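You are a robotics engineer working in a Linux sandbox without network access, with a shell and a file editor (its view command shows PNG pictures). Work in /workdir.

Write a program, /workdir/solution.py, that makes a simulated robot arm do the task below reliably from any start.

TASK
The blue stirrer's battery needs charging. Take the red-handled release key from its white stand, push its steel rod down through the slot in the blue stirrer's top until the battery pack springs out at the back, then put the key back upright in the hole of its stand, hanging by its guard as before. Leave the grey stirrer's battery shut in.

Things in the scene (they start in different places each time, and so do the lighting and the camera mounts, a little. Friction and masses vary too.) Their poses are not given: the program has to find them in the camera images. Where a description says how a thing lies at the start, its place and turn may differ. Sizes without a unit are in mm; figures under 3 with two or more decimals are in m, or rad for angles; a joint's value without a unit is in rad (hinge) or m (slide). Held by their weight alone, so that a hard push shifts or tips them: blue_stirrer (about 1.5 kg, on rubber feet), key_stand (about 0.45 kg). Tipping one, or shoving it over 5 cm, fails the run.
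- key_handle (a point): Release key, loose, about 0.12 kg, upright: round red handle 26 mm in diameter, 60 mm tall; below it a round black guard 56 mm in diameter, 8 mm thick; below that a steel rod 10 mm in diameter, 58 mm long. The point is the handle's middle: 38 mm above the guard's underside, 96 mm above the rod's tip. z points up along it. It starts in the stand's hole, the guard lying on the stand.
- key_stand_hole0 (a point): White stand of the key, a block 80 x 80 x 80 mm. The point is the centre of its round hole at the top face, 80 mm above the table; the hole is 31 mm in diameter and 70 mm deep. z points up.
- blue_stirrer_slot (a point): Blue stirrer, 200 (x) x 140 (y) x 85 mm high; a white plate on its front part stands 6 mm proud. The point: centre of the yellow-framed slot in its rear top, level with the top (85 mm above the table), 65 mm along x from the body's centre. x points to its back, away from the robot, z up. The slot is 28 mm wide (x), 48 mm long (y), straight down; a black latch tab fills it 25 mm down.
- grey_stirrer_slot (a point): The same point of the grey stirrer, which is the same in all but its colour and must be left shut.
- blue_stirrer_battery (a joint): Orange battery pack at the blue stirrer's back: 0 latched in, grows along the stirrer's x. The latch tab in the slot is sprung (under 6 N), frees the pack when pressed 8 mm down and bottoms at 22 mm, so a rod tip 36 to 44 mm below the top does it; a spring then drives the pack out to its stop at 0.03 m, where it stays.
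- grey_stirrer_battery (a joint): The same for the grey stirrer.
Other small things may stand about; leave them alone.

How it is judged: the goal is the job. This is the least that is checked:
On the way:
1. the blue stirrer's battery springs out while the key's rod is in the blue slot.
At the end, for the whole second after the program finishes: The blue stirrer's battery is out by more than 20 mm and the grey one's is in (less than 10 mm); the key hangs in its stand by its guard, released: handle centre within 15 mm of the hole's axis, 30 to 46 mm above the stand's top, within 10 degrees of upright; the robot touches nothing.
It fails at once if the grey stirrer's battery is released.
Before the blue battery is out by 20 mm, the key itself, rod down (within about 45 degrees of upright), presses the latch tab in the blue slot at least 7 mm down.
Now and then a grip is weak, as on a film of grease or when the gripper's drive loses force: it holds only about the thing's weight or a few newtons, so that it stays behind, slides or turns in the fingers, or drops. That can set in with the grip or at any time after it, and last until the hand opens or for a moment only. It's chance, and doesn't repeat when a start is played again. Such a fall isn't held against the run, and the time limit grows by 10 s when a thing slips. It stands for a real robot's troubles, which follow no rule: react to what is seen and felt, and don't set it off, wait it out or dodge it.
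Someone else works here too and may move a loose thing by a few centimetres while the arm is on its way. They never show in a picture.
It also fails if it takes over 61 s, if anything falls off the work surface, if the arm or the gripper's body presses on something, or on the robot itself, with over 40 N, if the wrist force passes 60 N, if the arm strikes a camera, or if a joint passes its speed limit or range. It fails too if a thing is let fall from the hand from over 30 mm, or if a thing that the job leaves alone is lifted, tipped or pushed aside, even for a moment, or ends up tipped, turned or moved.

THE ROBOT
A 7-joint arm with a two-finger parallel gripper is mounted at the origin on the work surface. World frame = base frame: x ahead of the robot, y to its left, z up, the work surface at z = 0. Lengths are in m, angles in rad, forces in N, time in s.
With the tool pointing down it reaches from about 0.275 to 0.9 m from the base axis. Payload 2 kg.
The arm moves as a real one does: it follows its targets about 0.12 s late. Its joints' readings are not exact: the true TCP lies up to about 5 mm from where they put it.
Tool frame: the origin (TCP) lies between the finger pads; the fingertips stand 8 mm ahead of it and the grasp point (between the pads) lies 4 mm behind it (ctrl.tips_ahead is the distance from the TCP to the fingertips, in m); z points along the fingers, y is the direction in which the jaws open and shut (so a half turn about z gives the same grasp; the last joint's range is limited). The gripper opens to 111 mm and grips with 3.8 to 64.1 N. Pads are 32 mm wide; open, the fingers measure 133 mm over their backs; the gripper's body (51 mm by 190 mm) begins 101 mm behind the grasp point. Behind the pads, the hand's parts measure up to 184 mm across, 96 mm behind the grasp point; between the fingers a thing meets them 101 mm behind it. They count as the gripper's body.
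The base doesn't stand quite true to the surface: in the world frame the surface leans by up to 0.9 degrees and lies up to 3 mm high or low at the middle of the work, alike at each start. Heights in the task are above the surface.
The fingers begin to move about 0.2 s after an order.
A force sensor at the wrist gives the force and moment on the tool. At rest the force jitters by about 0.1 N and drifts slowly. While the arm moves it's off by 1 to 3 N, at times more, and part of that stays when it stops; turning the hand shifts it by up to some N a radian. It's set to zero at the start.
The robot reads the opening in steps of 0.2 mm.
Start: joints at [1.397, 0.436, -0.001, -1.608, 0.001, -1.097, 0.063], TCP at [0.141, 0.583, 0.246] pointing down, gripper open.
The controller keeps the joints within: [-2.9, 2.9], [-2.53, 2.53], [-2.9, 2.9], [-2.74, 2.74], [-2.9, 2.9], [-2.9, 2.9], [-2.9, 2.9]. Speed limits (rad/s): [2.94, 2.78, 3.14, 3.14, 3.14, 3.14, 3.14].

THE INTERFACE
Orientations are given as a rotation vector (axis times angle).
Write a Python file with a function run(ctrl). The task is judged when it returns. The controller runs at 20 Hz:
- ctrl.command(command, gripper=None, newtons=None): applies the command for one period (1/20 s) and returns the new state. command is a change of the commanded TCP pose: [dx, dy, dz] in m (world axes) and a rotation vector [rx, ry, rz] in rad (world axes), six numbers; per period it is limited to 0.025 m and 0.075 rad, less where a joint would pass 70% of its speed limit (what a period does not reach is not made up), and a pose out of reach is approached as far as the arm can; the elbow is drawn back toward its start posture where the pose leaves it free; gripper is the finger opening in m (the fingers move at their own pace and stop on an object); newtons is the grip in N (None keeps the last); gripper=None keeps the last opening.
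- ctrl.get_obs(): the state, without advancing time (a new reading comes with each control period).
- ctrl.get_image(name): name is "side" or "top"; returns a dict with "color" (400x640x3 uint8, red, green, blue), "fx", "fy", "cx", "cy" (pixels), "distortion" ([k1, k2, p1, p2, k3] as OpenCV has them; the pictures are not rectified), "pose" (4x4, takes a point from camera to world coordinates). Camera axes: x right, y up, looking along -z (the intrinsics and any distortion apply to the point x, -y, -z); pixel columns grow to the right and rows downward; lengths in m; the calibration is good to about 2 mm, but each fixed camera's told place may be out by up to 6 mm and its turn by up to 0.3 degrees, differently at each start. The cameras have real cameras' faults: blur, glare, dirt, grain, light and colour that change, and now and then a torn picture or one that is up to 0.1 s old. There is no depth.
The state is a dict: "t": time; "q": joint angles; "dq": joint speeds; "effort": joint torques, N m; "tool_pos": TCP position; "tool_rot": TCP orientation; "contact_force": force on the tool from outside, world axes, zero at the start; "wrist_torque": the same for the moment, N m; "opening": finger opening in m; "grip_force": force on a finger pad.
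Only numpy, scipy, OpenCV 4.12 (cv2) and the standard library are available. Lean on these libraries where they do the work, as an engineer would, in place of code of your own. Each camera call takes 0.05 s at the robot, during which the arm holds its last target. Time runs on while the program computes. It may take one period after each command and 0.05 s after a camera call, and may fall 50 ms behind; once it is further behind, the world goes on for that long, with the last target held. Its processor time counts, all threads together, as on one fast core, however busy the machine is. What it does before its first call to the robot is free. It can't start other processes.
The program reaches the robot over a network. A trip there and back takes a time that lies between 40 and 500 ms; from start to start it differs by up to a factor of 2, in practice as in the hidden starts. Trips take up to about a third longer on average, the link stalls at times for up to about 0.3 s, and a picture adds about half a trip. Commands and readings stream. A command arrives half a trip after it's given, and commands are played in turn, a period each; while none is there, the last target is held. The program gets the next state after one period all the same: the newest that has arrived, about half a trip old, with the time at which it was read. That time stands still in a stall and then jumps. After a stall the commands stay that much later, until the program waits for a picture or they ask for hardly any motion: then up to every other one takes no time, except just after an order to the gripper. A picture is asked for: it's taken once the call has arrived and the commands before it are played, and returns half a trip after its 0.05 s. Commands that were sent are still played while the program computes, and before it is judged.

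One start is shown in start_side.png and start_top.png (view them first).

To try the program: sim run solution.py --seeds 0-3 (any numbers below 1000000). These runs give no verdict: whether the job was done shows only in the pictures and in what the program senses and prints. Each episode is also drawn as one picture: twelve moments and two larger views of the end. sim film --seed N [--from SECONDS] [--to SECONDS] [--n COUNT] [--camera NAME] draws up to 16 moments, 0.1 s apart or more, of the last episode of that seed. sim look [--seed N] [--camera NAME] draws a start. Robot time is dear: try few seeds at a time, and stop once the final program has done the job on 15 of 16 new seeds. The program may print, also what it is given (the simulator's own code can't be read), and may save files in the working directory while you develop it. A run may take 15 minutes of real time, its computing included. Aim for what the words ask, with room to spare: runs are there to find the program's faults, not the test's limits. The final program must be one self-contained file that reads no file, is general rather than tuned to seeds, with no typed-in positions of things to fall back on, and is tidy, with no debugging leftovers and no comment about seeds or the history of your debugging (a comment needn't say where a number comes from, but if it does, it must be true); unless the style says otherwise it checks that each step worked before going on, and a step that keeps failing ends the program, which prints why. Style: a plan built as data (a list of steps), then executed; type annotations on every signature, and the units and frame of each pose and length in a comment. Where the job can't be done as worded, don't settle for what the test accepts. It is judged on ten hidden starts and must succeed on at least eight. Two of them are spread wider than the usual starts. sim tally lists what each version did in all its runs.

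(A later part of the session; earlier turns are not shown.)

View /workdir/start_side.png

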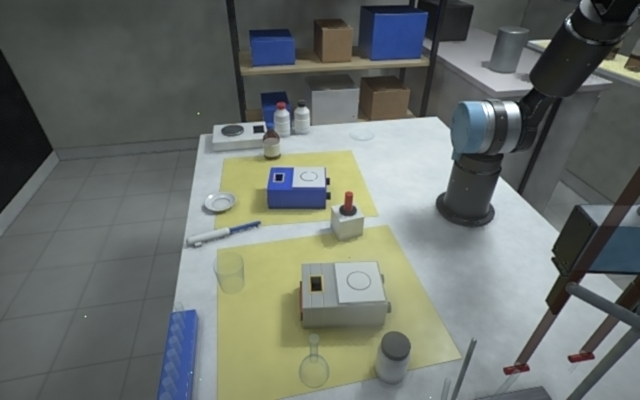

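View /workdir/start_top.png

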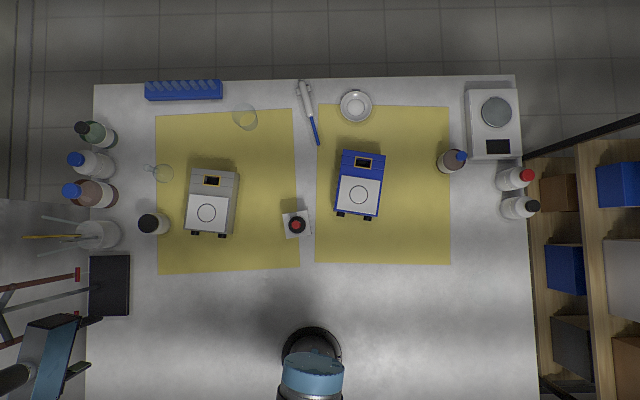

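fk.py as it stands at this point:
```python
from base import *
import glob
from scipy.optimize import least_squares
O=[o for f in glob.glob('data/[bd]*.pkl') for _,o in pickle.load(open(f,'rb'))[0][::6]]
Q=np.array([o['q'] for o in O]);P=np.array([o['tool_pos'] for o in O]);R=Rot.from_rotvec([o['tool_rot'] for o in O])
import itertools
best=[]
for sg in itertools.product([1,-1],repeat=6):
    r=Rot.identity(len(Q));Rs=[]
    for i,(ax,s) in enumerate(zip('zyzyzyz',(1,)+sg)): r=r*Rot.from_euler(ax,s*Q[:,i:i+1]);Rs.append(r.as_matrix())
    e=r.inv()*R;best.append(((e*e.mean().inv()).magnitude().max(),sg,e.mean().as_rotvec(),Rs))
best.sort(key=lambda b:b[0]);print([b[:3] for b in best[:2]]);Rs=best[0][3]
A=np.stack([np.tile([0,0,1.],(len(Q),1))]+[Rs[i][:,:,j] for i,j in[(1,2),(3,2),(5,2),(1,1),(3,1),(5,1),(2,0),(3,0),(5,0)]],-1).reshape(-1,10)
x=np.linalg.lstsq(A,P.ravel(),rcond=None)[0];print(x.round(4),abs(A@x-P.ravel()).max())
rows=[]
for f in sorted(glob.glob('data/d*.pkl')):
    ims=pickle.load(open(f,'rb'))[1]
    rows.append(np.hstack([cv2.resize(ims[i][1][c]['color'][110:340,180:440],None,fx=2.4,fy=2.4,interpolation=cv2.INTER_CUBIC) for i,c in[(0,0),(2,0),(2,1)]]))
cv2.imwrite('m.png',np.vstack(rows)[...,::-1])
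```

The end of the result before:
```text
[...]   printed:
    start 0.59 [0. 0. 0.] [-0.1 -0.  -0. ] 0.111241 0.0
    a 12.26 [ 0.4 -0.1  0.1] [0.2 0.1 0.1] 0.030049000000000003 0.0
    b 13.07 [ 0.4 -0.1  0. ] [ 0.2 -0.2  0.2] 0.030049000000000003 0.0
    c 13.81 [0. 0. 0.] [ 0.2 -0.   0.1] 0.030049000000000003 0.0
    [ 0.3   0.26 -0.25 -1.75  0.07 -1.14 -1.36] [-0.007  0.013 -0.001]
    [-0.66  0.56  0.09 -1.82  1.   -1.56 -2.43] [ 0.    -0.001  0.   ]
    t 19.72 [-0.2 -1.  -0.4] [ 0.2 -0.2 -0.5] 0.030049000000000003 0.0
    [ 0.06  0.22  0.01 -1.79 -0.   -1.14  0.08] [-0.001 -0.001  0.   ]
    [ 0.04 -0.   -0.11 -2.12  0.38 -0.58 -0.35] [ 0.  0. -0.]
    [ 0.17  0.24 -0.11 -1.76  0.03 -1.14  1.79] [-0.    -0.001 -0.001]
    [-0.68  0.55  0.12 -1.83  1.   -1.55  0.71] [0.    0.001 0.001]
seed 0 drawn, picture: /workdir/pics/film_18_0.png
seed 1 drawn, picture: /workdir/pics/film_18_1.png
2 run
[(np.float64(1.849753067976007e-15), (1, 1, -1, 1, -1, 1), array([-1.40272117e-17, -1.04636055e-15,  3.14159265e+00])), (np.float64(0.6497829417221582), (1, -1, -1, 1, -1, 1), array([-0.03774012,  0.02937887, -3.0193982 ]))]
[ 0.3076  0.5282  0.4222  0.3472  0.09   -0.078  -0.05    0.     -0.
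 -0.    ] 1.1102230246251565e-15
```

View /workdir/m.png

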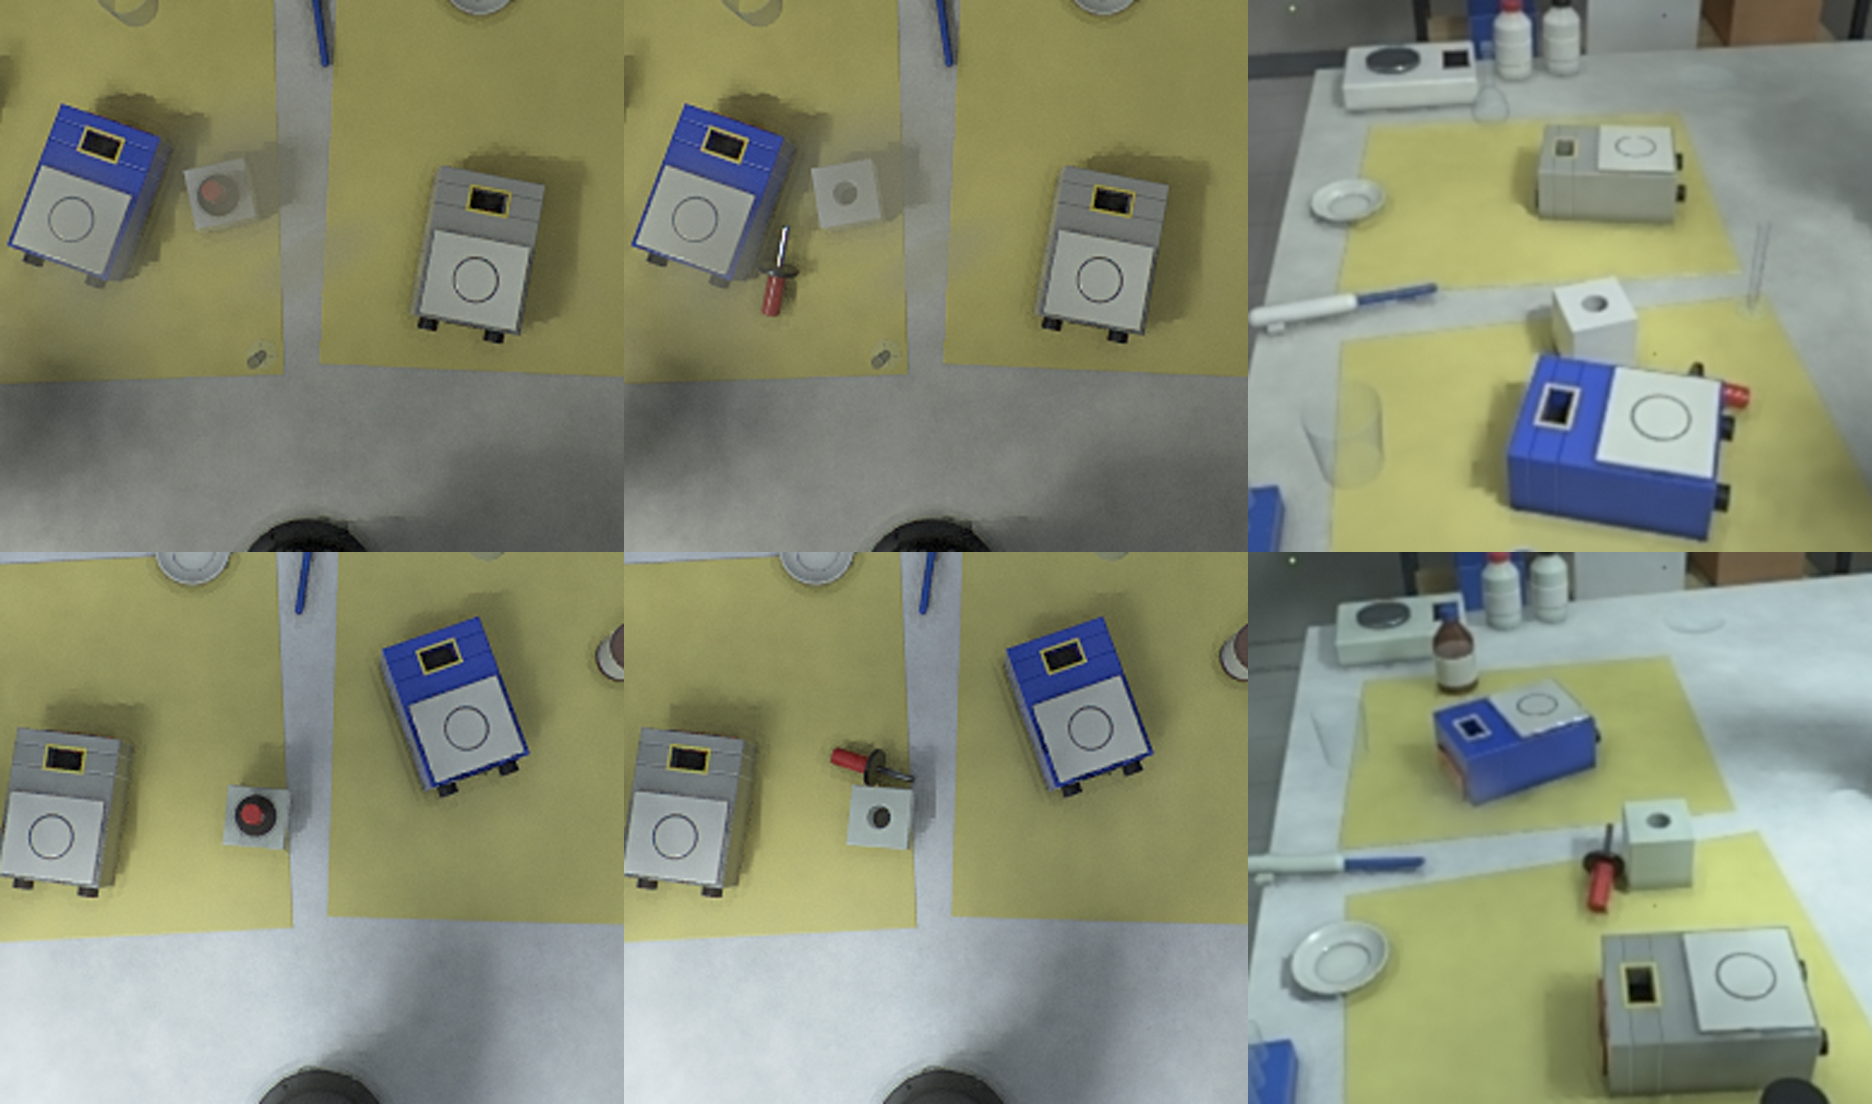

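```bash
cd /workdir; cat > part1.py <<'E'
"""Release the blue stirrer's battery with the key, then hang the key back in its stand.

The job is a list of steps (build_plan) that execute() works through. Each step checks its own
result; when one fails, the plan is built anew from what is known by then.

Units: m, rad, s and N throughout; picture coordinates in px (column, row).
Frames:
  world    the robot's base frame, z up; things are placed in it as the cameras see them
  tool     origin at the TCP, z along the fingers, y along the jaws' travel
  key      origin at the centre of the guard's underside, z up along the handle
  stand    origin at the centre of the hole in the top face, z up
  stirrer  origin at the centre of the slot in the top face, x to the back, z up
"""
import itertools
from collections import Counter
from typing import Any, Callable, Iterable, NamedTuple, Optional, Sequence

import cv2
import numpy as np
from scipy.optimize import least_squares
from scipy.spatial.transform import Rotation

Array = np.ndarray
Span = tuple[float, float]

UP = np.array([0.0, 0.0, 1.0])

STAND_TOP = 0.080  # m, world z
STIRRER_TOP = 0.085  # m, world z
ROD_LENGTH = 0.058  # m, along key -z
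GUARD_RADIUS = 0.028  # m
HANDLE_WIDTH = 0.026  # m
HANDLE_MIDDLE = 0.038  # m, key z
LYING_PITCH = -0.245  # rad above level, of the z axis of a key that lies on guard and handle
REACH = (0.275, 0.9)  # m from the base axis
SEEN = 0.6  # least correlation at which a model counts as seen


# ---------------------------------------------------------------------------------- geometry


class Pose(NamedTuple):
    """A frame within its parent frame, which is the world unless stated."""

    pos: Array  # m
    rot: Rotation = Rotation.identity()

    def apply(self, points: Array) -> Array:
        """Points of this frame (m) in the parent frame (m)."""
        return points @ self.rot.as_matrix().T + self.pos

    def times(self, child: "Pose") -> "Pose":
        return Pose(self.apply(child.pos), self.rot * child.rot)

    def inverse(self) -> "Pose":
        return Pose(-self.rot.inv().apply(self.pos), self.rot.inv())

    def shifted(self, shift: Array) -> "Pose":
        """This pose moved by `shift` (m, parent axes)."""
        return Pose(self.pos + shift, self.rot)

    def axis(self, index: int) -> Array:
        return self.rot.as_matrix()[:, index]


def turn(axis: str, angle: float) -> Rotation:
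    return Rotation.from_euler(axis, angle)


def length(vector: Array) -> float:
    return float(np.linalg.norm(vector))


def bearing(vector: Array) -> float:
    """Angle (rad) of a world vector about the vertical."""
    return float(np.arctan2(vector[1], vector[0]))


def wrapped(angle: float) -> float:
    return (angle + np.pi) % (2 * np.pi) - np.pi


def swing(start: Array, end: Array) -> Rotation:
    """The smallest rotation that takes one direction to another."""
    return Rotation.align_vectors([end], [start])[0]


def pointing(yaw: float, pitch: float) -> Rotation:
    """An orientation whose z axis has this bearing and elevation (rad, world)."""
    return Rotation.from_euler("ZY", [yaw, np.pi / 2 - pitch])


def in_reach(point: Array) -> bool:
    """Whether a point (m, world) lies ahead of the robot and within its reach."""
    return point[0] > 0 and REACH[0] < length(point[:2]) < REACH[1]


def box(x: Span, y: Span, z: Span, count: int = 2) -> Array:
    """A grid of points that fills a box (m); by default only its corners."""
    return np.array(list(itertools.product(*(np.linspace(*span, count) for span in (x, y, z)))))


def cylinder(radius: float, z: Span) -> Array:
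    """Points on both rims of a cylinder about the z axis (m)."""
    angles = np.linspace(0, 2 * np.pi, 20, endpoint=False)
    return np.array([(radius * np.cos(a), radius * np.sin(a), h) for h in z for a in angles])


def finger_boxes(opening: float, count: int = 2) -> list[Array]:
    """Both fingers (m, tool frame) at an opening (m)."""
    finger = box((-0.016, 0.016), (opening / 2, opening / 2 + 0.011), (-0.1, 0.008), count)
    return [finger, finger * [1, -1, 1]]


# m, key frame
ROD = cylinder(0.005, (-ROD_LENGTH, 0))
GUARD = cylinder(GUARD_RADIUS, (0, 0.008))
HANDLE = cylinder(HANDLE_WIDTH / 2, (0.008, 0.068))
# m, stirrer frame; the bulk includes the knobs and the latched battery
STIRRER_FACE = box((-0.163, 0.033), (-0.068, 0.068), (0, 0))
STIRRER_PLATE = box((-0.160, -0.050), (-0.063, 0.063), (0, 0.006))
SLOT_FRAME = box((-0.018, 0.018), (-0.028, 0.028), (0, 0))
SLOT = box((-0.014, 0.014), (-0.024, 0.024), (0, 0))
STIRRER_BULK = box((-0.175, 0.035), (-0.070, 0.070), (-STIRRER_TOP, 0.006))
BATTERY_IN = box((0.030, 0.049), (-0.048, 0.048), (-0.080, -0.035))
BATTERY_OUT = box((0.050, 0.072), (-0.042, 0.042), (-0.076, -0.040))
# m, stand frame
STAND_BULK = box((-0.040, 0.040), (-0.040, 0.040), (-STAND_TOP, 0))
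STAND_FACE = cylinder(0.034, (0, 0))
HOLE = cylinder(0.0155, (0, 0))
# m, tool frame
HAND_BODY = box((-0.026, 0.026), (-0.095, 0.095), (-0.19, -0.1), 5)


# -------------------------------------------------------------------------------- perception


class View:
    """One picture as colour feature maps, with its camera's geometry."""

    def __init__(self, image: dict[str, Any], correction: Array) -> None:
        self.told = image["pose"]  # m, camera to world
        self.matrix = np.array([[image["fx"], 0, image["cx"]], [0, image["fy"], image["cy"]], [0, 0, 1]])
        self.distortion = np.asarray(image["distortion"], float)
        self.correct(correction)
        red, green, blue = cv2.split(image["color"].astype(np.float32))
        cool = np.maximum(green, blue)
        level = 0.5 * float(green.mean())
        self.maps = {
            "red": np.maximum(red - cool - np.maximum(green - blue, 0), 0) / (red + level),
            "orange": (red - 1.3 * cool) / (red + 0.3 * level),
            "blue": np.maximum(blue - np.maximum(red, green), 0) / (blue + level),
            "cool": np.sqrt(cool),
            "light": (red + green) / 2,
        }

    def correct(self, correction: Array) -> None:
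        """Set the camera's pose: the told one, shifted (m) and turned (rad) along world axes."""
        optical = Rotation.from_matrix(self.told[:3, :3] * [1, -1, -1])
        self.origin = self.told[:3, 3] + correction[:3]  # m, world
        self.axes = (Rotation.from_rotvec(correction[3:]) * optical).as_matrix()

    def project(self, points: Array) -> Array:
        """Pixels of points (m, world)."""
        local = (np.atleast_2d(points) - self.origin) @ self.axes
        return cv2.projectPoints(local, np.zeros(3), np.zeros(3), self.matrix, self.distortion)[0][:, 0]

    def ray(self, pixel: Array) -> Array:
        """Unit direction (world) in which a pixel looks."""
        ideal = cv2.undistortPoints(np.array([[pixel]], float), self.matrix, self.distortion)
        ray = self.axes @ np.append(ideal, 1)
        return ray / length(ray)

    def on_plane(self, pixel: Array, point: Array, normal: Array = UP) -> Array:
        """Where (m, world) a pixel's ray meets the plane through `point` (m, world)."""
        ray = self.ray(pixel)
        return self.origin + ray * ((point - self.origin) @ normal) / (ray @ normal)

    def spots(self, colour: str, blur: float, height: float, count: int) -> list[Array]:
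        """The strongest spots of a colour within reach (m, world), taken to lie at `height` (m)."""
        smooth = cv2.GaussianBlur(self.maps[colour], (0, 0), blur)
        peaks = (smooth == cv2.dilate(smooth, np.ones((15, 15)))) & (smooth > 0.03)
        pixels = np.argwhere(peaks)[np.argsort(-smooth[peaks]), ::-1]
        points = (self.on_plane(pixel, height * UP) for pixel in pixels)
        return list(itertools.islice(filter(in_reach, points), count))


class Model(NamedTuple):
    """How a thing looks in some feature maps."""

    maps: tuple[str, ...]
    parts: list[tuple[Array, tuple[float, ...]]]  # convex shapes (m, own frame) and their values, bottom first
    surround: Optional[tuple[float, ...]] = None  # values just outside its outline, if they can be told


class Sighting(NamedTuple):
    pose: Pose  # world
    score: float  # correlation of model and picture


KEY = Model(("red", "cool"), [(ROD, (0, 0.6)), (GUARD, (0, 0)), (HANDLE, (1, 0.15))], (0, 1))
HELD_KEY = Model(("red",), [(GUARD, (0,)), (HANDLE, (1,))], (0,))
STAND = Model(("cool",), [(STAND_FACE, (1,)), (HOLE, (0,))])
BLUE_STIRRER = Model(
    ("blue", "light"),
    [(STIRRER_FACE, (1, 0.3)), (SLOT_FRAME, (0, 0.9)), (SLOT, (0.2, 0.1)), (STIRRER_PLATE, (0, 1))],
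)
GREY_STIRRER = Model(("light",), [(STIRRER_FACE, (0.7,)), (SLOT_FRAME, (0.8,)), (SLOT, (0.1,)), (STIRRER_PLATE, (1,))])


def match(view: View, model: Model, pose: Pose, radius: int, hidden: Sequence[Array] = ()) -> tuple[Array, float]:
    """Draw a model at a world pose and slide it over the picture by up to `radius` px.

    What lies behind the `hidden` shapes (m, world) is left out. Returns the pixel of the model's
    origin at the best fit, and the correlation there.
    """
    fine, margin = 4, 4  # samples per px; px
    from_below = (view.origin - pose.pos) @ pose.axis(2) < 0
    parts = model.parts[::-1] if from_below else model.parts
    outlines = [view.project(pose.apply(points)) for points, _ in parts]
    corner = np.floor(np.vstack(outlines).min(0)) - margin
    width, height = (int(n) for n in np.ceil(np.vstack(outlines).max(0)) + margin + 1 - corner)

    def fill(canvas: Array, outline: Array, value: tuple[float, ...], scale: int) -> None:
        points = np.rint((outline - corner + 0.5) * scale - 0.5).astype(np.int32)
        cv2.fillConvexPoly(canvas, cv2.convexHull(points), value)

    drawing = np.full((height * fine, width * fine, len(model.maps)), model.surround or parts[0][1], np.float32)
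    mask, covered = np.zeros((2, height, width), np.uint8)
    for outline, (_, values) in zip(outlines, parts):
        fill(drawing, outline, values, fine)
        fill(mask, outline, (1,), 1)
    for shape in hidden:
        fill(covered, view.project(shape), (1,), 1)
    border = cv2.getStructuringElement(cv2.MORPH_ELLIPSE, (7, 7))
    if model.surround:
        mask = cv2.dilate(mask, border)
    mask[cv2.dilate(covered, border) > 0] = 0
    drawing = cv2.GaussianBlur(cv2.resize(drawing, (width, height), interpolation=cv2.INTER_AREA), (0, 0), 0.7)

    weight = mask.astype(np.float32) / max(int(mask.sum()), 1)
    centre = (corner[0] + (width - 1) / 2, corner[1] + (height - 1) / 2)
    scores = np.zeros((2 * radius + 1, 2 * radius + 1))
    for name, template in zip(model.maps, cv2.split(drawing)):
        patch = cv2.getRectSubPix(view.maps[name], (width + 2 * radius, height + 2 * radius), centre)
        patch -= patch.mean()
        template = template - (template * weight).sum()
        mean = cv2.matchTemplate(patch, weight, cv2.TM_CCORR)
        variance = cv2.matchTemplate(patch**2, weight, cv2.TM_CCORR) - mean**2 + GRAIN[name] ** 2
        spread = np.sqrt(variance * (template**2 * weight).sum()) + 1e-9
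        scores += cv2.matchTemplate(patch, template * weight, cv2.TM_CCORR) / spread / len(model.maps)

    def vertex(before: float, peak: float, after: float) -> float:
        return float(np.clip((after - before) / max(4 * peak - 2 * before - 2 * after, 1e-9), -1, 1))

    _, best, _, (col, row) = cv2.minMaxLoc(scores[1:-1, 1:-1])
    shift = np.array([col + vertex(*scores[row + 1, col:col + 3]), row + vertex(*scores[row:row + 3, col + 1])])
    return view.project(pose.pos)[0] + shift + 1 - radius, best


def best_of(sightings: Iterable[Sighting]) -> Sighting:
    return max(sightings, key=lambda sighting: sighting.score, default=Sighting(Pose(np.zeros(3)), 0.0))


def locate(view: View, model: Model, guess: Pose, radii: Sequence[int], normal: Array = UP,
           hidden: Sequence[Array] = ()) -> Sighting:
    """Find a thing on the plane through `guess` (world), in one pass for each search radius (px)."""
    pose, score = guess, 0.0
    for radius in radii:
        pixel, score = match(view, model, pose, radius, hidden)
        pose = Pose(view.on_plane(pixel, guess.pos, normal), guess.rot)
    return Sighting(pose, score)


def triangulate(views: Sequence[View], model: Model, guess: Pose, radius: int) -> Sighting:
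    """Find a thing of known orientation within `radius` px of `guess` (world) in several views."""
    pixels, scores = zip(*(match(view, model, guess, radius) for view in views))
    rays = [view.ray(pixel) for view, pixel in zip(views, pixels)]
    across = [np.eye(3) - np.outer(ray, ray) for ray in rays]
    point = np.linalg.solve(sum(across), sum(a @ view.origin for a, view in zip(across, views)))
    miss = max(length(a @ (point - view.origin)) for a, view in zip(across, views))  # m
    return Sighting(Pose(point, guess.rot), float(np.mean(scores)) - 30 * max(miss - 0.003, 0))


def track_stirrer(view: View, model: Model, guess: Pose, radius: int, hidden: Sequence[Array] = ()) -> Sighting:
    """Find a stirrer within `radius` px and about 0.3 rad of `guess` (world)."""
    found = locate(view, model, guess, [radius], hidden=hidden)
    for step in (0.16, 0.08, 0.04, 0.02, 0.01):  # rad
        poses = [Pose(found.pose.pos, turn("z", angle) * found.pose.rot) for angle in (-step, 0, step)]
        found = best_of(locate(view, model, pose, [8], hidden=hidden) for pose in poses)
    return found


def find_stirrer(top: View, model: Model, spots: Sequence[Array]) -> Sighting:
    """Find a stirrer whose slot is near one of `spots` (m, world) and whose back is away from the robot."""
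    poses = [Pose(spot, turn("z", yaw)) for spot in spots for yaw in np.linspace(-1.5, 1.5, 11)]
    rough = best_of(locate(top, model, pose, [20]) for pose in poses)
    return track_stirrer(top, model, rough.pose, 8)


def find_stand_yaw(top: View, stand: Pose) -> Pose:
    """The stand's world pose, turned so that its top's outline lies on edges in the picture."""
    edge = box((0.037, 0.043), (-0.034, 0.034), (0, 0), 12)[::12].reshape(12, 12, 3)[[0, -1]]  # m, stand frame

    def contrast(yaw: float) -> float:
        sides = [Pose(stand.pos, turn("z", yaw + k * np.pi / 2)).apply(edge) for k in range(4)]
        pixels = top.project(np.hstack(sides).reshape(-1, 3)).reshape(2, -1, 2).astype(np.float32)
        inner, outer = cv2.remap(top.maps["white"], pixels, None, cv2.INTER_LINEAR)
        return float(np.abs(inner - outer).mean())

    return Pose(stand.pos, turn("z", max(np.linspace(0, np.pi / 2, 30), key=contrast)))


def find_upright_key(top: View, side: View) -> tuple[Sighting, Sighting]:
    """Find the key in its stand, as each of the two cameras sees it."""
    spots = [spot for view in (top, side) for spot in view.spots("red", 2, STAND_TOP + HANDLE_MIDDLE, 5)]
    guesses = [Pose(spot - HANDLE_MIDDLE * UP) for spot in spots]
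    pairs = [(locate(top, KEY, guess, [14, 3]), locate(side, KEY, guess, [14, 3])) for guess in guesses]
    return max(pairs, key=lambda pair: pair[0].score + pair[1].score, default=(best_of([]), best_of([])))


def about_handle(middle: Array, rot: Rotation) -> Pose:
    """World pose of a key with this orientation whose handle's middle is at `middle` (m, world)."""
    return Pose(middle - rot.apply(HANDLE_MIDDLE * UP), rot)


def refine_key(fit: Callable[[Pose], Sighting], found: Sighting, axes: Sequence[Array]) -> Sighting:
    """Turn a sighted key about world axes, in ever smaller steps, for as long as it fits better."""
    for step, axis in itertools.product((0.2, 0.1, 0.05, 0.025), axes):  # rad
        middle = found.pose.apply(HANDLE_MIDDLE * UP)
        turns = [Rotation.from_rotvec(angle * axis) * found.pose.rot for angle in (-step, 0, step)]
        found = best_of(fit(about_handle(middle, rot)) for rot in turns)
    return found


def find_fallen_key(top: View, side: View) -> Sighting:
    """Find the key however it lies. On the table it may be hidden from the side camera."""
    yaws = np.linspace(0, 2 * np.pi, 12, endpoint=False)
    spots = top.spots("red", 2, GUARD_RADIUS * np.cos(LYING_PITCH) + HANDLE_MIDDLE * np.sin(LYING_PITCH), 4)
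    poses = [about_handle(spot, pointing(yaw, LYING_PITCH)) for spot in spots for yaw in yaws]
    lying = best_of(locate(top, KEY, pose, [8]) for pose in poses)
    lying = refine_key(lambda pose: locate(top, KEY, pose, [4]), lying, [UP])

    redness = cv2.GaussianBlur(side.maps["red"], (0, 0), 2)
    poses = []
    for spot in spots:
        line = np.array([top.on_plane(top.project(spot)[0], z * UP) for z in np.arange(0.01, 0.17, 0.004)])
        along = cv2.remap(redness, side.project(line)[None].astype(np.float32), None, cv2.INTER_LINEAR)
        if along.max() > 0.06:
            poses += [about_handle(line[along.argmax()], pointing(yaw, pitch))
                      for yaw in yaws for pitch in (LYING_PITCH, 0.4, 1.1)]
    free = best_of(triangulate([top, side], KEY, pose, 8) for pose in poses)
    free = refine_key(lambda pose: triangulate([top, side], KEY, pose, 4), free,
                      [free.pose.axis(0), free.pose.axis(1)])
    raised = free.pose.apply(HANDLE_MIDDLE * UP)[2] > 0.034  # m, world z
    return free if raised and free.score > max(SEEN, lying.score - 0.12) else lying


def battery_shows(view: View, stirrer: Pose) -> float:
    """The share of orange in that part of the picture which only a sprung battery covers."""
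    region = np.zeros(view.maps["orange"].shape, np.uint8)
    for shape, value in ((BATTERY_OUT, 1), (BATTERY_IN, 0), (STIRRER_BULK, 0)):
        outline = np.rint(view.project(stirrer.apply(shape))).astype(np.int32)
        cv2.fillConvexPoly(region, cv2.convexHull(outline), value)
    return float((view.maps["orange"][region > 0] > 0.08).sum() / max(int(region.sum()), 40))


def reconcile(views: Sequence[View], pixels: Sequence[Array], points: Array) -> tuple[Array, Array]:
    """Correct the cameras' poses, as little as may be, so that they agree on points of known height.

    `pixels` holds each view's sightings of `points` (m, world). Returns a correction for each
    camera (see View.correct) and the adjusted points.
    """
    doubt = np.repeat([0.003, 0.0025], 3)  # m and rad, standard deviations of a told camera pose
    pixel_doubt = 0.15  # px

    def unpack(unknowns: Array) -> tuple[Array, Array]:
        cameras, shifts = np.split(unknowns, [6 * len(views)])
        return cameras.reshape(-1, 6) * doubt, points + np.pad(shifts.reshape(-1, 2), ((0, 0), (0, 1))) / 1000

    def residuals(unknowns: Array) -> Array:
        corrections, moved = unpack(unknowns)
        errors = [unknowns[:6 * len(views)]]
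        for view, correction, seen in zip(views, corrections, pixels):
            view.correct(correction)
            errors.append((view.project(moved) - seen).ravel() / pixel_doubt)
        return np.concatenate(errors)

    return unpack(least_squares(residuals, np.zeros(6 * len(views) + 2 * len(points)), method="lm").x)
E
python3 - <<'E'
s=open('/workdir/part1.py').read()
s=s.replace('''            "light": (red + green) / 2,
''','''            "light": (red + green) / 2,
            "white": np.minimum(red, blue),
            "dark": np.maximum(1 - (cool + level) / (cv2.blur(cool, (31, 31)) + level), 0),
''').replace('''counts as seen
''','''counts as seen
GRAIN = {"red": 0.015, "blue": 0.02, "cool": 0.12, "light": 3.0}  # contrast that means nothing, by feature map
''').replace("the knobs and the latched battery","the knobs")
open('/workdir/part1.py','w').write(s)
E
cat > t1.py <<'E'
from part1 import *
import pickle,glob,time
cv2.setNumThreads(1)
np.set_printoptions(suppress=True,precision=1,linewidth=200)
V=lambda i:View(i,np.zeros(6))
def survey(t,s):
    a,b=find_upright_key(t,s);c=find_stirrer(t,BLUE_STIRRER,t.spots('blue',8,.085,3));d=track_stirrer(s,BLUE_STIRRER,c.pose,14)
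    return a,b,c,d
for f in sorted(glob.glob('data/p*')):
    D=pickle.load(open(f,'rb'))
    t,s=V(D[0][1]),V(D[1][1]);t0=time.process_time();a,b,c,d=survey(t,s);t1=time.process_time()
    r=survey(V(D[2][1]),V(D[3][1]))
    g=find_stirrer(t,GREY_STIRRER,[p for p in t.spots('dark',3,.085,14) if length(p-c.pose.pos)>.12]);t2=time.process_time()
    print([round(x.score,2) for x in(a,b,c,d)],(b.pose.pos-a.pose.pos)[:2]*1e3,(d.pose.pos-c.pose.pos)[:2]*1e3,'rep',np.array([length(x.pose.pos-y.pose.pos)*1e3 for x,y in zip(r,(a,b,c,d))]),'grey %.2f'%g.score,g.pose.pos[:2]*1e3,'yaw',find_stand_yaw(t,a.pose).rot.as_rotvec(degrees=True)[2:],'%.2f %.2f'%(t1-t0,t2-t1),'bat %.2f %.2f'%(battery_shows(t,c.pose),battery_shows(s,d.pose)))
for f in sorted(glob.glob('data/[bd]*')):
    ims=pickle.load(open(f,'rb'))[1];t,s=map(V,ims[0][1]);a,b,c,d=survey(t,s)
    cor,P=reconcile([t,s],[t.project([a.pose.pos,c.pose.pos]),s.project([b.pose.pos,d.pose.pos])],np.array([a.pose.pos,c.pose.pos]));print(f,P*1e3)
    S=Pose(P[1],c.pose.rot)
    for tag,im,o in ims[1:]:
        t,s=View(im[0],cor[0]),View(im[1],cor[1]);T=Pose(o['tool_pos'],Rotation.from_rotvec(o['tool_rot']))
        K=Pose(T.pos-.03*UP);hid=[T.apply(x) for x in finger_boxes(.026)+[HAND_BODY]]+[K.apply(x) for x in(ROD,GUARD,HANDLE)]
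        F=lambda x,p:'%.2f %s'%(x.score,(x.pose.pos-p)*1e3)
        print(tag,'hole',F(locate(t,STAND,Pose(P[0]),[20,3]),P[0]),F(locate(s,STAND,Pose(P[0]),[20,3]),P[0]),end=' ')
        if '/b' in f: print('held',F(locate(s,HELD_KEY,K,[16,3],T.axis(0)),K.pos),'stir',F(track_stirrer(s,BLUE_STIRRER,S,25,hid),S.pos),'bat %.2f %.2f'%(battery_shows(t,S),battery_shows(s,S)))
        else: t0=time.process_time();k=find_fallen_key(t,s);print(F(k,0),k.pose.axis(2)*100,time.process_time()-t0)
E
python3 t1.py
```

```text
[0.93, 0.88, 0.94, 0.89] [-2.2  2.5] [-4.  11.4] rep [0.1 0.2 0.  0.2] grey 0.79 [201.2 635.3] yaw [86.9] 0.35 0.70 bat 0.00 0.00
[0.77, 0.89, 0.93, 0.94] [-5.9  4.1] [-6.4  0.8] rep [0.  0.  0.  0.2] grey 0.79 [ 10.4 738.5] yaw [12.4] 0.36 0.72 bat 0.00 0.00
[0.91, 0.9, 0.93, 0.94] [ 1.7 11.5] [1.5 7.2] rep [0.1 0.  0.1 0.1] grey 0.78 [211.4 636.8] yaw [86.9] 0.36 0.73 bat 0.00 0.00
[0.95, 0.85, 0.94, 0.91] [ 5.  -2.5] [-0.4 -2.1] rep [0.  0.1 0.1 1.2] grey 0.81 [450.8  74.9] yaw [83.8] 0.35 0.72 bat 0.00 0.00
[0.94, 0.83, 0.93, 0.92] [7.8 8.1] [4.9 5. ] rep [0.1 1.  0.  1.7] grey 0.85 [ 575.4 -274.2] yaw [80.7] 0.35 0.72 bat 0.00 0.00
[0.93, 0.88, 0.85, 0.27] [1.5 4.1] [ 33.2 195.8] rep [0.1 0.3 1.3 3.8] grey 0.86 [597.8 350.8] yaw [86.9] 0.32 0.71 bat 0.00 0.00
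[0.91, 0.87, 0.94, 0.95] [1.1 4.2] [2.3 7.2] rep [0.3 0.1 0.  1.1] grey 0.78 [259.4 600.8] yaw [65.2] 0.36 0.73 bat 0.00 0.00
[0.95, 0.86, 0.85, 0.24] [4.3 3.8] [-89.7  10.3] rep [0.1 0.  1.1 2.9] grey 0.78 [222.  599.3] yaw [80.7] 0.35 0.75 bat 0.00 0.00
[0.95, 0.83, 0.95, 0.94] [-1.5 -2.8] [-6.  -6.9] rep [0.1 0.1 0.2 1.3] grey 0.80 [  6.6 733.5] yaw [77.6] 0.36 0.75 bat 0.00 0.00
[0.93, 0.88, 0.94, 0.91] [ 0.4 18.2] [-3.7 23. ] rep [0.3 0.1 0.2 0.3] grey 0.85 [576.8 281.8] yaw [77.6] 0.33 0.69 bat 0.00 0.00
[0.96, 0.87, 0.93, 0.94] [-0.7  9.8] [-1.7  7.8] rep [0.1 0.1 0.1 0.1] grey 0.80 [  6.1 736.4] yaw [3.1] 0.35 0.71 bat 0.00 0.00
[0.95, 0.86, 0.95, 0.94] [12.1 -2.1] [11.  -2.7] rep [0.7 0.8 0.4 0.3] grey 0.88 [ 501.1 -290.7] yaw [6.2] 0.36 0.72 bat 0.00 0.00
data/b1799214164651979601.pkl [[477.1 -52.8  80. ]
 [695.9 104.1  85. ]]
hover hole 0.40 [ 37.6 -20.9   0. ] 0.59 [-15.2 -70.2   0. ] held 0.89 [  3.   -0.6 -73.1] stir 0.92 [-0.6 -0.5  0. ] bat 0.00 0.00
down hole 0.57 [69.7 -2.5  0. ] 0.63 [7.  1.5 0. ] held 0.90 [ 3.2 -0.7 -5.4] stir 0.92 [-0.9 -2.1  0. ] bat 0.00 0.00
grip hole 0.56 [69.2 -0.5  0. ] 0.57 [-1.2  1.   0. ] held 0.94 [-3.9  0.9 -6.7] stir 0.91 [-0.5 -0.4  0. ] bat 0.00 0.00
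lift hole 0.49 [4.6 6.4 0. ] 0.96 [-3.2 -3.1  0. ] held 0.92 [-2.6  0.6 -5.7] stir 0.92 [-0.2  0.5  0. ] bat 0.00 0.00
over hole 0.93 [-4.1 -3.2  0. ] 0.97 [-3.  -3.4  0. ] held 0.91 [-4.6 -0.1 -8.1] stir 0.92 [-0.2  0.2  0. ] bat 0.00 0.00
press hole 0.92 [-4.1 -3.1  0. ] 0.97 [-2.9 -3.4  0. ] held 0.90 [-5.7 -0.1 -7.6] stir 0.91 [ 0.2 -0.9  0. ] bat 0.59 0.63
out hole 0.93 [-4.1 -3.2  0. ] 0.97 [-3.  -3.4  0. ] held 0.92 [-4.8 -0.1 -8. ] stir 0.92 [ 0.1 -0.2  0. ] bat 0.63 0.60
set hole 0.57 [69.4  0.5  0. ] 0.58 [1.2 1.2 0. ] held 0.88 [-4.5  1.  -4.3] stir 0.92 [0.  0.2 0. ] bat 0.80 0.60
end hole 0.52 [6.8 4.6 0. ] 0.59 [ 0.6 -0.2  0. ] held 0.24 [ -4.2   1.  -70.7] stir 0.91 [0.1 0.5 0. ] bat 0.78 0.59
data/b1799214164801879059.pkl [[ 521.3   33.4   80. ]
 [ 251.1 -836.6   85. ]]
hover hole 0.74 [  2.1 -10.9   0. ] 0.63 [-12.9 -94.8   0. ] held 0.91 [ -0.4   0.1 -34.7] stir 0.49 [ 63.3 230.6  -0. ] bat 0.00 0.00
down hole 0.60 [ -0.3 -14.3   0. ] 0.58 [-11.1 -91.5   0. ] held 0.92 [-0.3  0.  36.4] stir 0.35 [-50.5 297.7  -0. ] bat 0.00 0.00
grip hole 0.60 [ -3.4 -16.    0. ] 0.58 [56.2 82.9  0. ] held 0.96 [-3.3  0.5 36.6] stir 0.38 [-45.4 297.9  -0. ] bat 0.00 0.00
lift hole 0.64 [ 3.9 -4.3  0. ] 0.79 [-6.2 -7.2  0. ] held 0.96 [-2.1  0.3 35.4] stir 0.46 [ 41.4 138.8   0. ] bat 0.00 0.00
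over hole 0.91 [-4.2 -0.5  0. ] 0.84 [-5.9 -7.6  0. ] held 0.95 [ 4.1  0.  48.7] stir 0.35 [ 35.4 272.5   0. ] bat 0.00 0.00
press hole 0.91 [-4.2 -0.5  0. ] 0.84 [-6.  -7.6  0. ] held 0.97 [ 3.   0.  49.4] stir 0.37 [ 49.9 270.1  -0. ] bat 0.00 0.00
out hole 0.91 [-4.1 -0.6  0. ] 0.84 [-6.  -7.7  0. ] held 0.94 [ 4.1  0.  48.8] stir 0.36 [ 19.5 281.5  -0. ] bat 0.00 0.00
set hole 0.60 [ -3.4 -16.1   0. ] 0.56 [56.  82.8  0. ] held 0.96 [-3.4  0.5 37. ] stir 0.36 [-57.1 293.9   0. ] bat 0.00 0.00
end hole 0.70 [ 0.7 -8.9  0. ] 0.60 [-15.5 -90.9   0. ] held 0.78 [ -3.    0.5 -67.6] stir 0.47 [11.3 35.5  0. ] bat 0.00 0.00
data/d1799215354951082379.pkl [[533.3 113.8  80. ]
 [600.1 266.5  85. ]]
a hole 0.93 [ 2.4 -4.7  0. ] 0.93 [ 1.8 -3.6  0. ] 0.73 [442.2 200.4  27.2] [-91.2  33.1 -24.3] 0.3966854640000008
b hole 0.92 [ 2.6 -4.6  0. ] 0.93 [ 1.8 -3.6  0. ] 0.73 [442.1 200.4  27.2] [-91.2  33.1 -24.3] 0.3963637360000014
c hole 0.92 [ 2.4 -4.7  0. ] 0.93 [ 1.8 -3.6  0. ] 0.73 [442.2 200.4  27.2] [-91.2  33.1 -24.3] 0.393991475
t hole 0.92 [ 2.5 -4.9  0. ] 0.93 [ 1.6 -3.6  0. ] 0.70 [442.4 200.3  27.2] [-91.2  33.1 -24.3] 0.3913264190000021
data/d1799215355490224255.pkl [[ 445.7   78.    80. ]
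 [ 652.8 -172.9   85. ]]
a hole 0.93 [-2.7  0.2  0. ] 0.95 [-2.4 -0.8  0. ] 0.86 [514.   84.3  27.2] [ 30.8  92.  -24.3] 0.3814197429999986
b hole 0.93 [-2.6  0.2  0. ] 0.95 [-2.4 -0.9  0. ] 0.86 [514.1  84.2  27.2] [ 30.8  92.  -24.3] 0.3729340869999973
c hole 0.93 [-2.7  0.2  0. ] 0.95 [-2.5 -0.8  0. ] 0.86 [513.2  84.5  27.2] [ 33.1  91.2 -24.3] 0.372659904999999
t hole 0.94 [-2.7  0.5  0. ] 0.94 [-3.2 -0.7  0. ] 0.79 [514.   84.   27.2] [ 30.8  92.  -24.3] 0.37685151099999814
```

```bash
cd /workdir; cat > t2.py <<'E'
from part1 import *
import pickle,glob
V=lambda i:View(i,np.zeros(6))
rows=[]
for f in sorted(glob.glob('data/b*')):
    ims=pickle.load(open(f,'rb'))[1];t,s=map(V,ims[0][1]);a,b=find_upright_key(t,s);r=[]
    for k in(0,3):
        s=V(ims[k][1][1]);c=np.rint(s.project(b.pose.pos+.03*UP)[0])
        for m in(ims[k][1][1]['color'][...,::-1].copy(),s.maps['red']*500,s.maps['cool']*16):
            p=cv2.resize(cv2.getRectSubPix(m,(29,45),tuple(c)),None,fx=11,fy=11,interpolation=0)
            if p.ndim==2:p=np.dstack([p.clip(0,255).astype(np.uint8)]*3)
            for sh in(GUARD,HANDLE): cv2.polylines(p,[cv2.convexHull(((s.project(b.pose.apply(sh))-c+[14.5,22.5])*11).astype(np.int32))],True,(0,255,0))
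            r.append(p)
    rows.append(np.hstack(r))
cv2.imwrite('m.png',np.vstack(rows))
E
python3 t2.py
```

View /workdir/m.png

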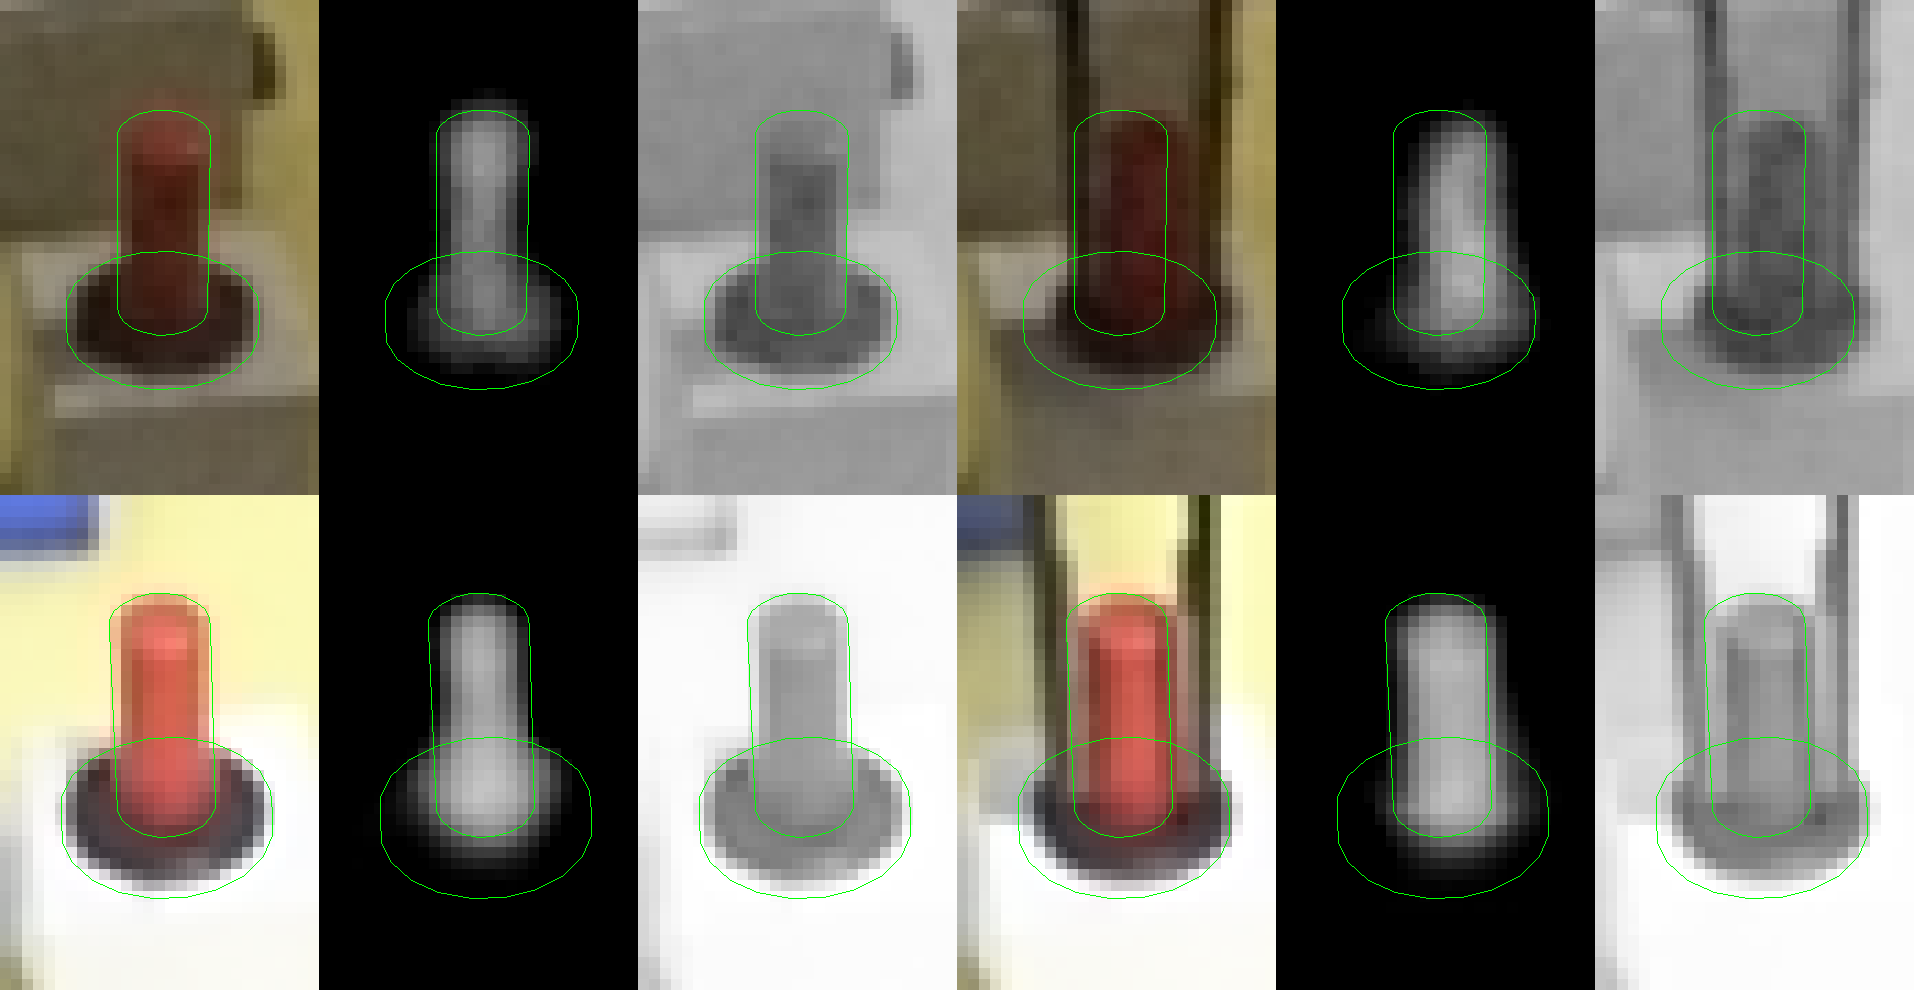

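```bash
cd /workdir; python3 - <<'E'
s=open('part1.py').read()
s=s.replace('''np.maximum(green - blue, 0), 0) / (red + level),''','''np.maximum(green - blue, 0), 0) / (3 * level),''')
s=s.replace('''    drawing = cv2.GaussianBlur(cv2.resize(drawing, (width, height), interpolation=cv2.INTER_AREA), (0, 0), 0.7)
''','''    drawing = cv2.resize(drawing, (width, height), interpolation=cv2.INTER_AREA)
''').replace('''        template = template - (template * weight).sum()
''','''        template = cv2.GaussianBlur(template, (0, 0), BLUR[name])
        template -= (template * weight).sum()
''').replace('''by feature map
''','''by feature map
BLUR = {"red": 1.4, "blue": 1.2, "cool": 0.7, "light": 0.7}  # px, by feature map
''')
s=s.replace('''GREY_STIRRER = Model(("light",), [(STIRRER_FACE, (0.7,)), (SLOT_FRAME, (0.8,)), (SLOT, (0.1,)), (STIRRER_PLATE, (1,))])''','''GREY_STIRRER = Model(
    ("light",),
    [(STIRRER_FACE, (0.7,)), (SLOT_FRAME, (0.8,)), (SLOT, (0.1,)), (STIRRER_PLATE, (1,))],
)''')
i=s.index('def find_stirrer');j=s.index('def find_stand_yaw')
s=s[:i]+'''def find_stirrer(top: View, side: View, model: Model, spots: Sequence[Array]) -> Sighting:
    """Find a stirrer whose slot is near one of `spots` (m, world) and whose back is away from the robot."""

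    def try_spot(spot: Array) -> Sighting:
        above = best_of(locate(top, model, Pose(spot, turn("z", yaw)), [18]) for yaw in np.linspace(-1.5, 1.5, 11))
        return Sighting(above.pose, above.score + 0.5 * locate(side, model, above.pose, [8]).score)

    return track_stirrer(top, model, best_of(map(try_spot, spots)).pose, 8)


'''+s[j:]
open('part1.py','w').write(s)
s=open('t1.py').read()
s=s.replace("find_stirrer(t,","find_stirrer(t,s,").replace(".085,3)",".085,5)").replace("'stir',F(","F(locate(s,KEY,K,[16,3],T.axis(0)),K.pos),'stir',F(")
s=s.replace("t2=time.process_time()","t2=time.process_time();print([i for i,p in enumerate(t.spots('blue',8,.085,30)) if length(p-c.pose.pos)<.06],[i for i,p in enumerate(t.spots('dark',3,.085,50)) if length(p-g.pose.pos)<.05],end=' ')")
open('t1.py','w').write(s)
E
python3 t1.py
```

```text
[0, 1] [3] [0.92, 0.89, 0.93, 0.92] [-2.2  1.1] [-2.9  5.2] rep [0.1 0.1 0.  0.8] grey 0.78 [654.5 107.3] yaw [86.9] 0.45 0.84 bat 0.00 0.00
[0, 1] [1, 41] [0.78, 0.9, 0.93, 0.95] [-6.3  2.8] [-6.9  0.8] rep [0.  0.  0.9 0.4] grey 0.84 [ 526.9 -239.1] yaw [12.4] 0.47 0.92 bat 0.00 0.00
[0, 1] [2] [0.9, 0.91, 0.92, 0.93] [ 1.4 10.5] [1.6 7.3] rep [0.  0.  0.2 1. ] grey 0.83 [ 527.9 -340.3] yaw [86.9] 0.47 0.83 bat 0.00 0.00
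[1, 2] [4] [0.93, 0.86, 0.92, 0.91] [ 4.5 -3.5] [ 1.6 -6. ] rep [0.  0.1 0.  0.1] grey 0.81 [450.8  74.9] yaw [83.8] 0.43 0.81 bat 0.00 0.00
[0, 1] [2] [0.93, 0.84, 0.92, 0.92] [7.2 6.5] [4.6 5. ] rep [0.  0.6 0.5 0.8] grey 0.85 [ 575.4 -274.2] yaw [80.7] 0.45 1.02 bat 0.00 0.00
[0, 1] [3, 38] [0.92, 0.9, 0.93, 0.91] [1.  2.6] [3.3 4.2] rep [0.  0.2 0.1 0.9] grey 0.86 [597.8 350.8] yaw [86.9] 0.46 0.88 bat 0.00 0.00
[1, 2] [2] [0.9, 0.86, 0.93, 0.95] [0.6 3.3] [2.  6.4] rep [0.2 0.2 0.4 1.6] grey 0.85 [ 582.4 -168.3] yaw [65.2] 0.49 0.84 bat 0.00 0.00
[1, 2] [1] [0.93, 0.86, 0.93, 0.9] [4.1 2.8] [4.3 6. ] rep [0.  0.  0.  0.9] grey 0.79 [614.  295.4] yaw [80.7] 0.46 0.82 bat 0.00 0.00
[0, 1] [2] [0.94, 0.83, 0.94, 0.95] [-1.9 -3.7] [-6.3 -5.5] rep [0.1 0.1 0.2 0.1] grey 0.77 [498.4 -66.3] yaw [77.6] 0.47 0.87 bat 0.00 0.00
[0, 1] [1] [0.92, 0.89, 0.93, 0.91] [ 0.2 17.2] [-4.1 23.9] rep [0.2 0.2 0.1 0.2] grey 0.85 [576.8 281.8] yaw [77.6] 0.43 0.84 bat 0.00 0.00
[0, 1] [2] [0.94, 0.87, 0.92, 0.94] [-1.   8.7] [-1.5  8. ] rep [0.1 0.  0.2 0.1] grey 0.81 [ 524.  -155.6] yaw [6.2] 0.43 0.80 bat 0.00 0.00
[0, 1] [3] [0.94, 0.87, 0.95, 0.94] [11.9 -3. ] [11.3 -2.4] rep [0.9 0.7 0.8 0.6] grey 0.88 [ 501.1 -290.7] yaw [6.2] 0.43 0.80 bat 0.00 0.00
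data/b1799214164651979601.pkl [[477.1 -52.3  80. ]
 [696.2 105.1  85. ]]
hover hole 0.41 [4.  8.8 0. ] 0.57 [ 7.8 -1.4  0. ] held 0.91 [  2.8  -0.6 -72.8] 0.87 [  2.9  -0.6 -71.6] stir 0.92 [-0.5  0.1  0. ] bat 0.00 0.00
down hole 0.56 [69.7 -2.3  0. ] 0.63 [7.4 2.8 0. ] held 0.91 [ 2.9 -0.7 -3.9] 0.88 [ 3.2 -0.7 -4.6] stir 0.92 [-0.5 -0.1  0. ] bat 0.00 0.00
grip hole 0.56 [69.2 -0.2  0. ] 0.57 [-0.8  2.3  0. ] held 0.95 [-3.9  0.9 -7.1] 0.82 [-3.9  0.9 -2.3] stir 0.91 [-0.6  0.   0. ] bat 0.00 0.00
lift hole 0.49 [4.6 6.6 0. ] 0.96 [-2.7 -1.6  0. ] held 0.91 [-2.8  0.6 -6.5] 0.80 [-2.2  0.5 -2.8] stir 0.91 [-0.5 -0.3  0. ] bat 0.00 0.00
over hole 0.93 [-4.2 -2.9  0. ] 0.97 [-2.4 -2.   0. ] held 0.89 [-4.5 -0.1 -8.1] 0.74 [-4.7 -0.1 -1.9] stir 0.92 [-0.7 -0.7  0. ] bat 0.00 0.00
press hole 0.93 [-4.2 -2.9  0. ] 0.97 [-2.4 -1.9  0. ] held 0.90 [-5.7 -0.1 -7.4] 0.78 [-4.5 -0.1 -7.1] stir 0.91 [0.1 0.4 0. ] bat 0.59 0.63
out hole 0.92 [-4.2 -3.   0. ] 0.97 [-2.5 -2.   0. ] held 0.92 [-4.9 -0.1 -7.9] 0.76 [-5.1 -0.1 -2.1] stir 0.91 [0.2 0.1 0. ] bat 0.63 0.60
set hole 0.57 [69.2  1.1  0. ] 0.58 [1.5 2.7 0. ] held 0.91 [-4.5  1.  -4.7] 0.80 [-4.7  1.1 -1.1] stir 0.92 [0.1 0.7 0. ] bat 0.80 0.60
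end hole 0.51 [6.6 4.9 0. ] 0.59 [1.  1.2 0. ] held 0.26 [ -4.7   1.1 -70.7] 0.19 [-44.7  10.2  30.9] stir 0.91 [0.4 1.1 0. ] bat 0.78 0.59
data/b1799214164801879059.pkl [[ 528.5   84.1   80. ]
 [ 661.8 -236.3   85. ]]
hover hole 0.73 [  3.  -13.4   0. ] 0.64 [-11.6 -76.8   0. ] held 0.82 [ -1.9   0.3 -69.7] 0.86 [ -1.1   0.2 -69.6] stir 0.79 [-1.3 -2.7  0. ] bat 0.00 0.00
down hole 0.60 [  0.2 -16.6   0. ] 0.59 [ -9.6 -72.5   0. ] held 0.94 [-1.7  0.3 -5.3] 0.90 [-1.4  0.2 -0.1] stir 0.64 [-0.7  0.3  0. ] bat 0.00 0.00
grip hole 0.61 [ -3.4 -18.2   0. ] 0.56 [53.7 73.6  0. ] held 0.97 [-4.5  0.7 -5. ] 0.81 [-4.5  0.7 -0.1] stir 0.60 [-1.1  0.2  0. ] bat 0.00 0.00
lift hole 0.65 [ 4.6 -6.4  0. ] 0.74 [-4.7 -0.8  0. ] held 0.96 [-4.2  0.6 -4.1] 0.80 [-3.8  0.6 -0.1] stir 0.91 [-1.2 -1.   0. ] bat 0.00 0.00
over hole 0.92 [-4.1 -2.3  0. ] 0.80 [-4.4 -1.6  0. ] held 0.98 [-2.3 -0.  -3. ] 0.83 [-2.1 -0.   0.7] stir 0.92 [0.2 0.8 0. ] bat 0.00 0.00
press hole 0.93 [-4.1 -2.3  0. ] 0.80 [-4.6 -1.7  0. ] held 0.98 [-2.5 -0.  -3.1] 0.84 [-1.  -0.  -4.1] stir 0.93 [ 1.  -0.7  0. ] bat 0.03 0.53
out hole 0.92 [-4.2 -2.4  0. ] 0.80 [-4.6 -1.6  0. ] held 0.98 [-2.4 -0.  -2.7] 0.83 [-1.9 -0.   0.9] stir 0.92 [0.9 0.8 0. ] bat 0.07 0.52
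set hole 0.61 [ -3.4 -18.2   0. ] 0.54 [54.8 58.2  0. ] held 0.97 [-4.6  0.7 -4.4] 0.81 [-4.6  0.7  0.4] stir 0.65 [-0.4 -0.   0. ] bat 0.76 0.55
end hole 0.68 [  1.1 -10.8   0. ] 0.61 [-14.2 -74.3   0. ] held 0.05 [40.5 -6.1 48.9] 0.26 [42.2 -6.4 -9.3] stir 0.87 [-0.1 -0.3  0. ] bat 0.74 0.54
data/d1799215354951082379.pkl [[533.3 115.   80. ]
 [600.4 268.4  85. ]]
a hole 0.93 [ 2.4 -5.   0. ] 0.93 [ 2.2 -2.8  0. ] 0.72 [441.7 201.3  27.2] [-91.2  33.1 -24.3] 0.3692400229999997
b hole 0.92 [ 2.4 -4.9  0. ] 0.93 [ 2.2 -2.8  0. ] 0.72 [441.6 201.3  27.2] [-91.2  33.1 -24.3] 0.37100557500000164
c hole 0.92 [ 2.4 -4.8  0. ] 0.93 [ 2.2 -2.8  0. ] 0.73 [441.5 201.3  27.2] [-91.2  33.1 -24.3] 0.3738327979999987
t hole 0.92 [ 2.4 -5.1  0. ] 0.92 [ 2.1 -3.   0. ] 0.69 [441.8 201.1  27.2] [-91.2  33.1 -24.3] 0.37302317500000015
data/d1799215355490224255.pkl [[ 445.8   80.7   80. ]
 [ 653.4 -169.9   85. ]]
a hole 0.93 [-2.5  0.   0. ] 0.95 [-2.2  0.1  0. ] 0.85 [514.3  87.2  27.2] [ 30.8  92.  -24.3] 0.37165007600000166
b hole 0.93 [-2.5  0.   0. ] 0.95 [-2.2  0.   0. ] 0.85 [514.4  87.1  27.2] [ 30.8  92.  -24.3] 0.3691658139999987
c hole 0.93 [-2.5  0.   0. ] 0.95 [-2.2  0.1  0. ] 0.85 [514.4  87.1  27.2] [ 30.8  92.  -24.3] 0.3732445370000015
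t hole 0.94 [-2.7  0.2  0. ] 0.94 [-2.8  0.4  0. ] 0.78 [516.3  86.5  27.2] [ 26.2  93.4 -24.3] 0.37731008800000154
```

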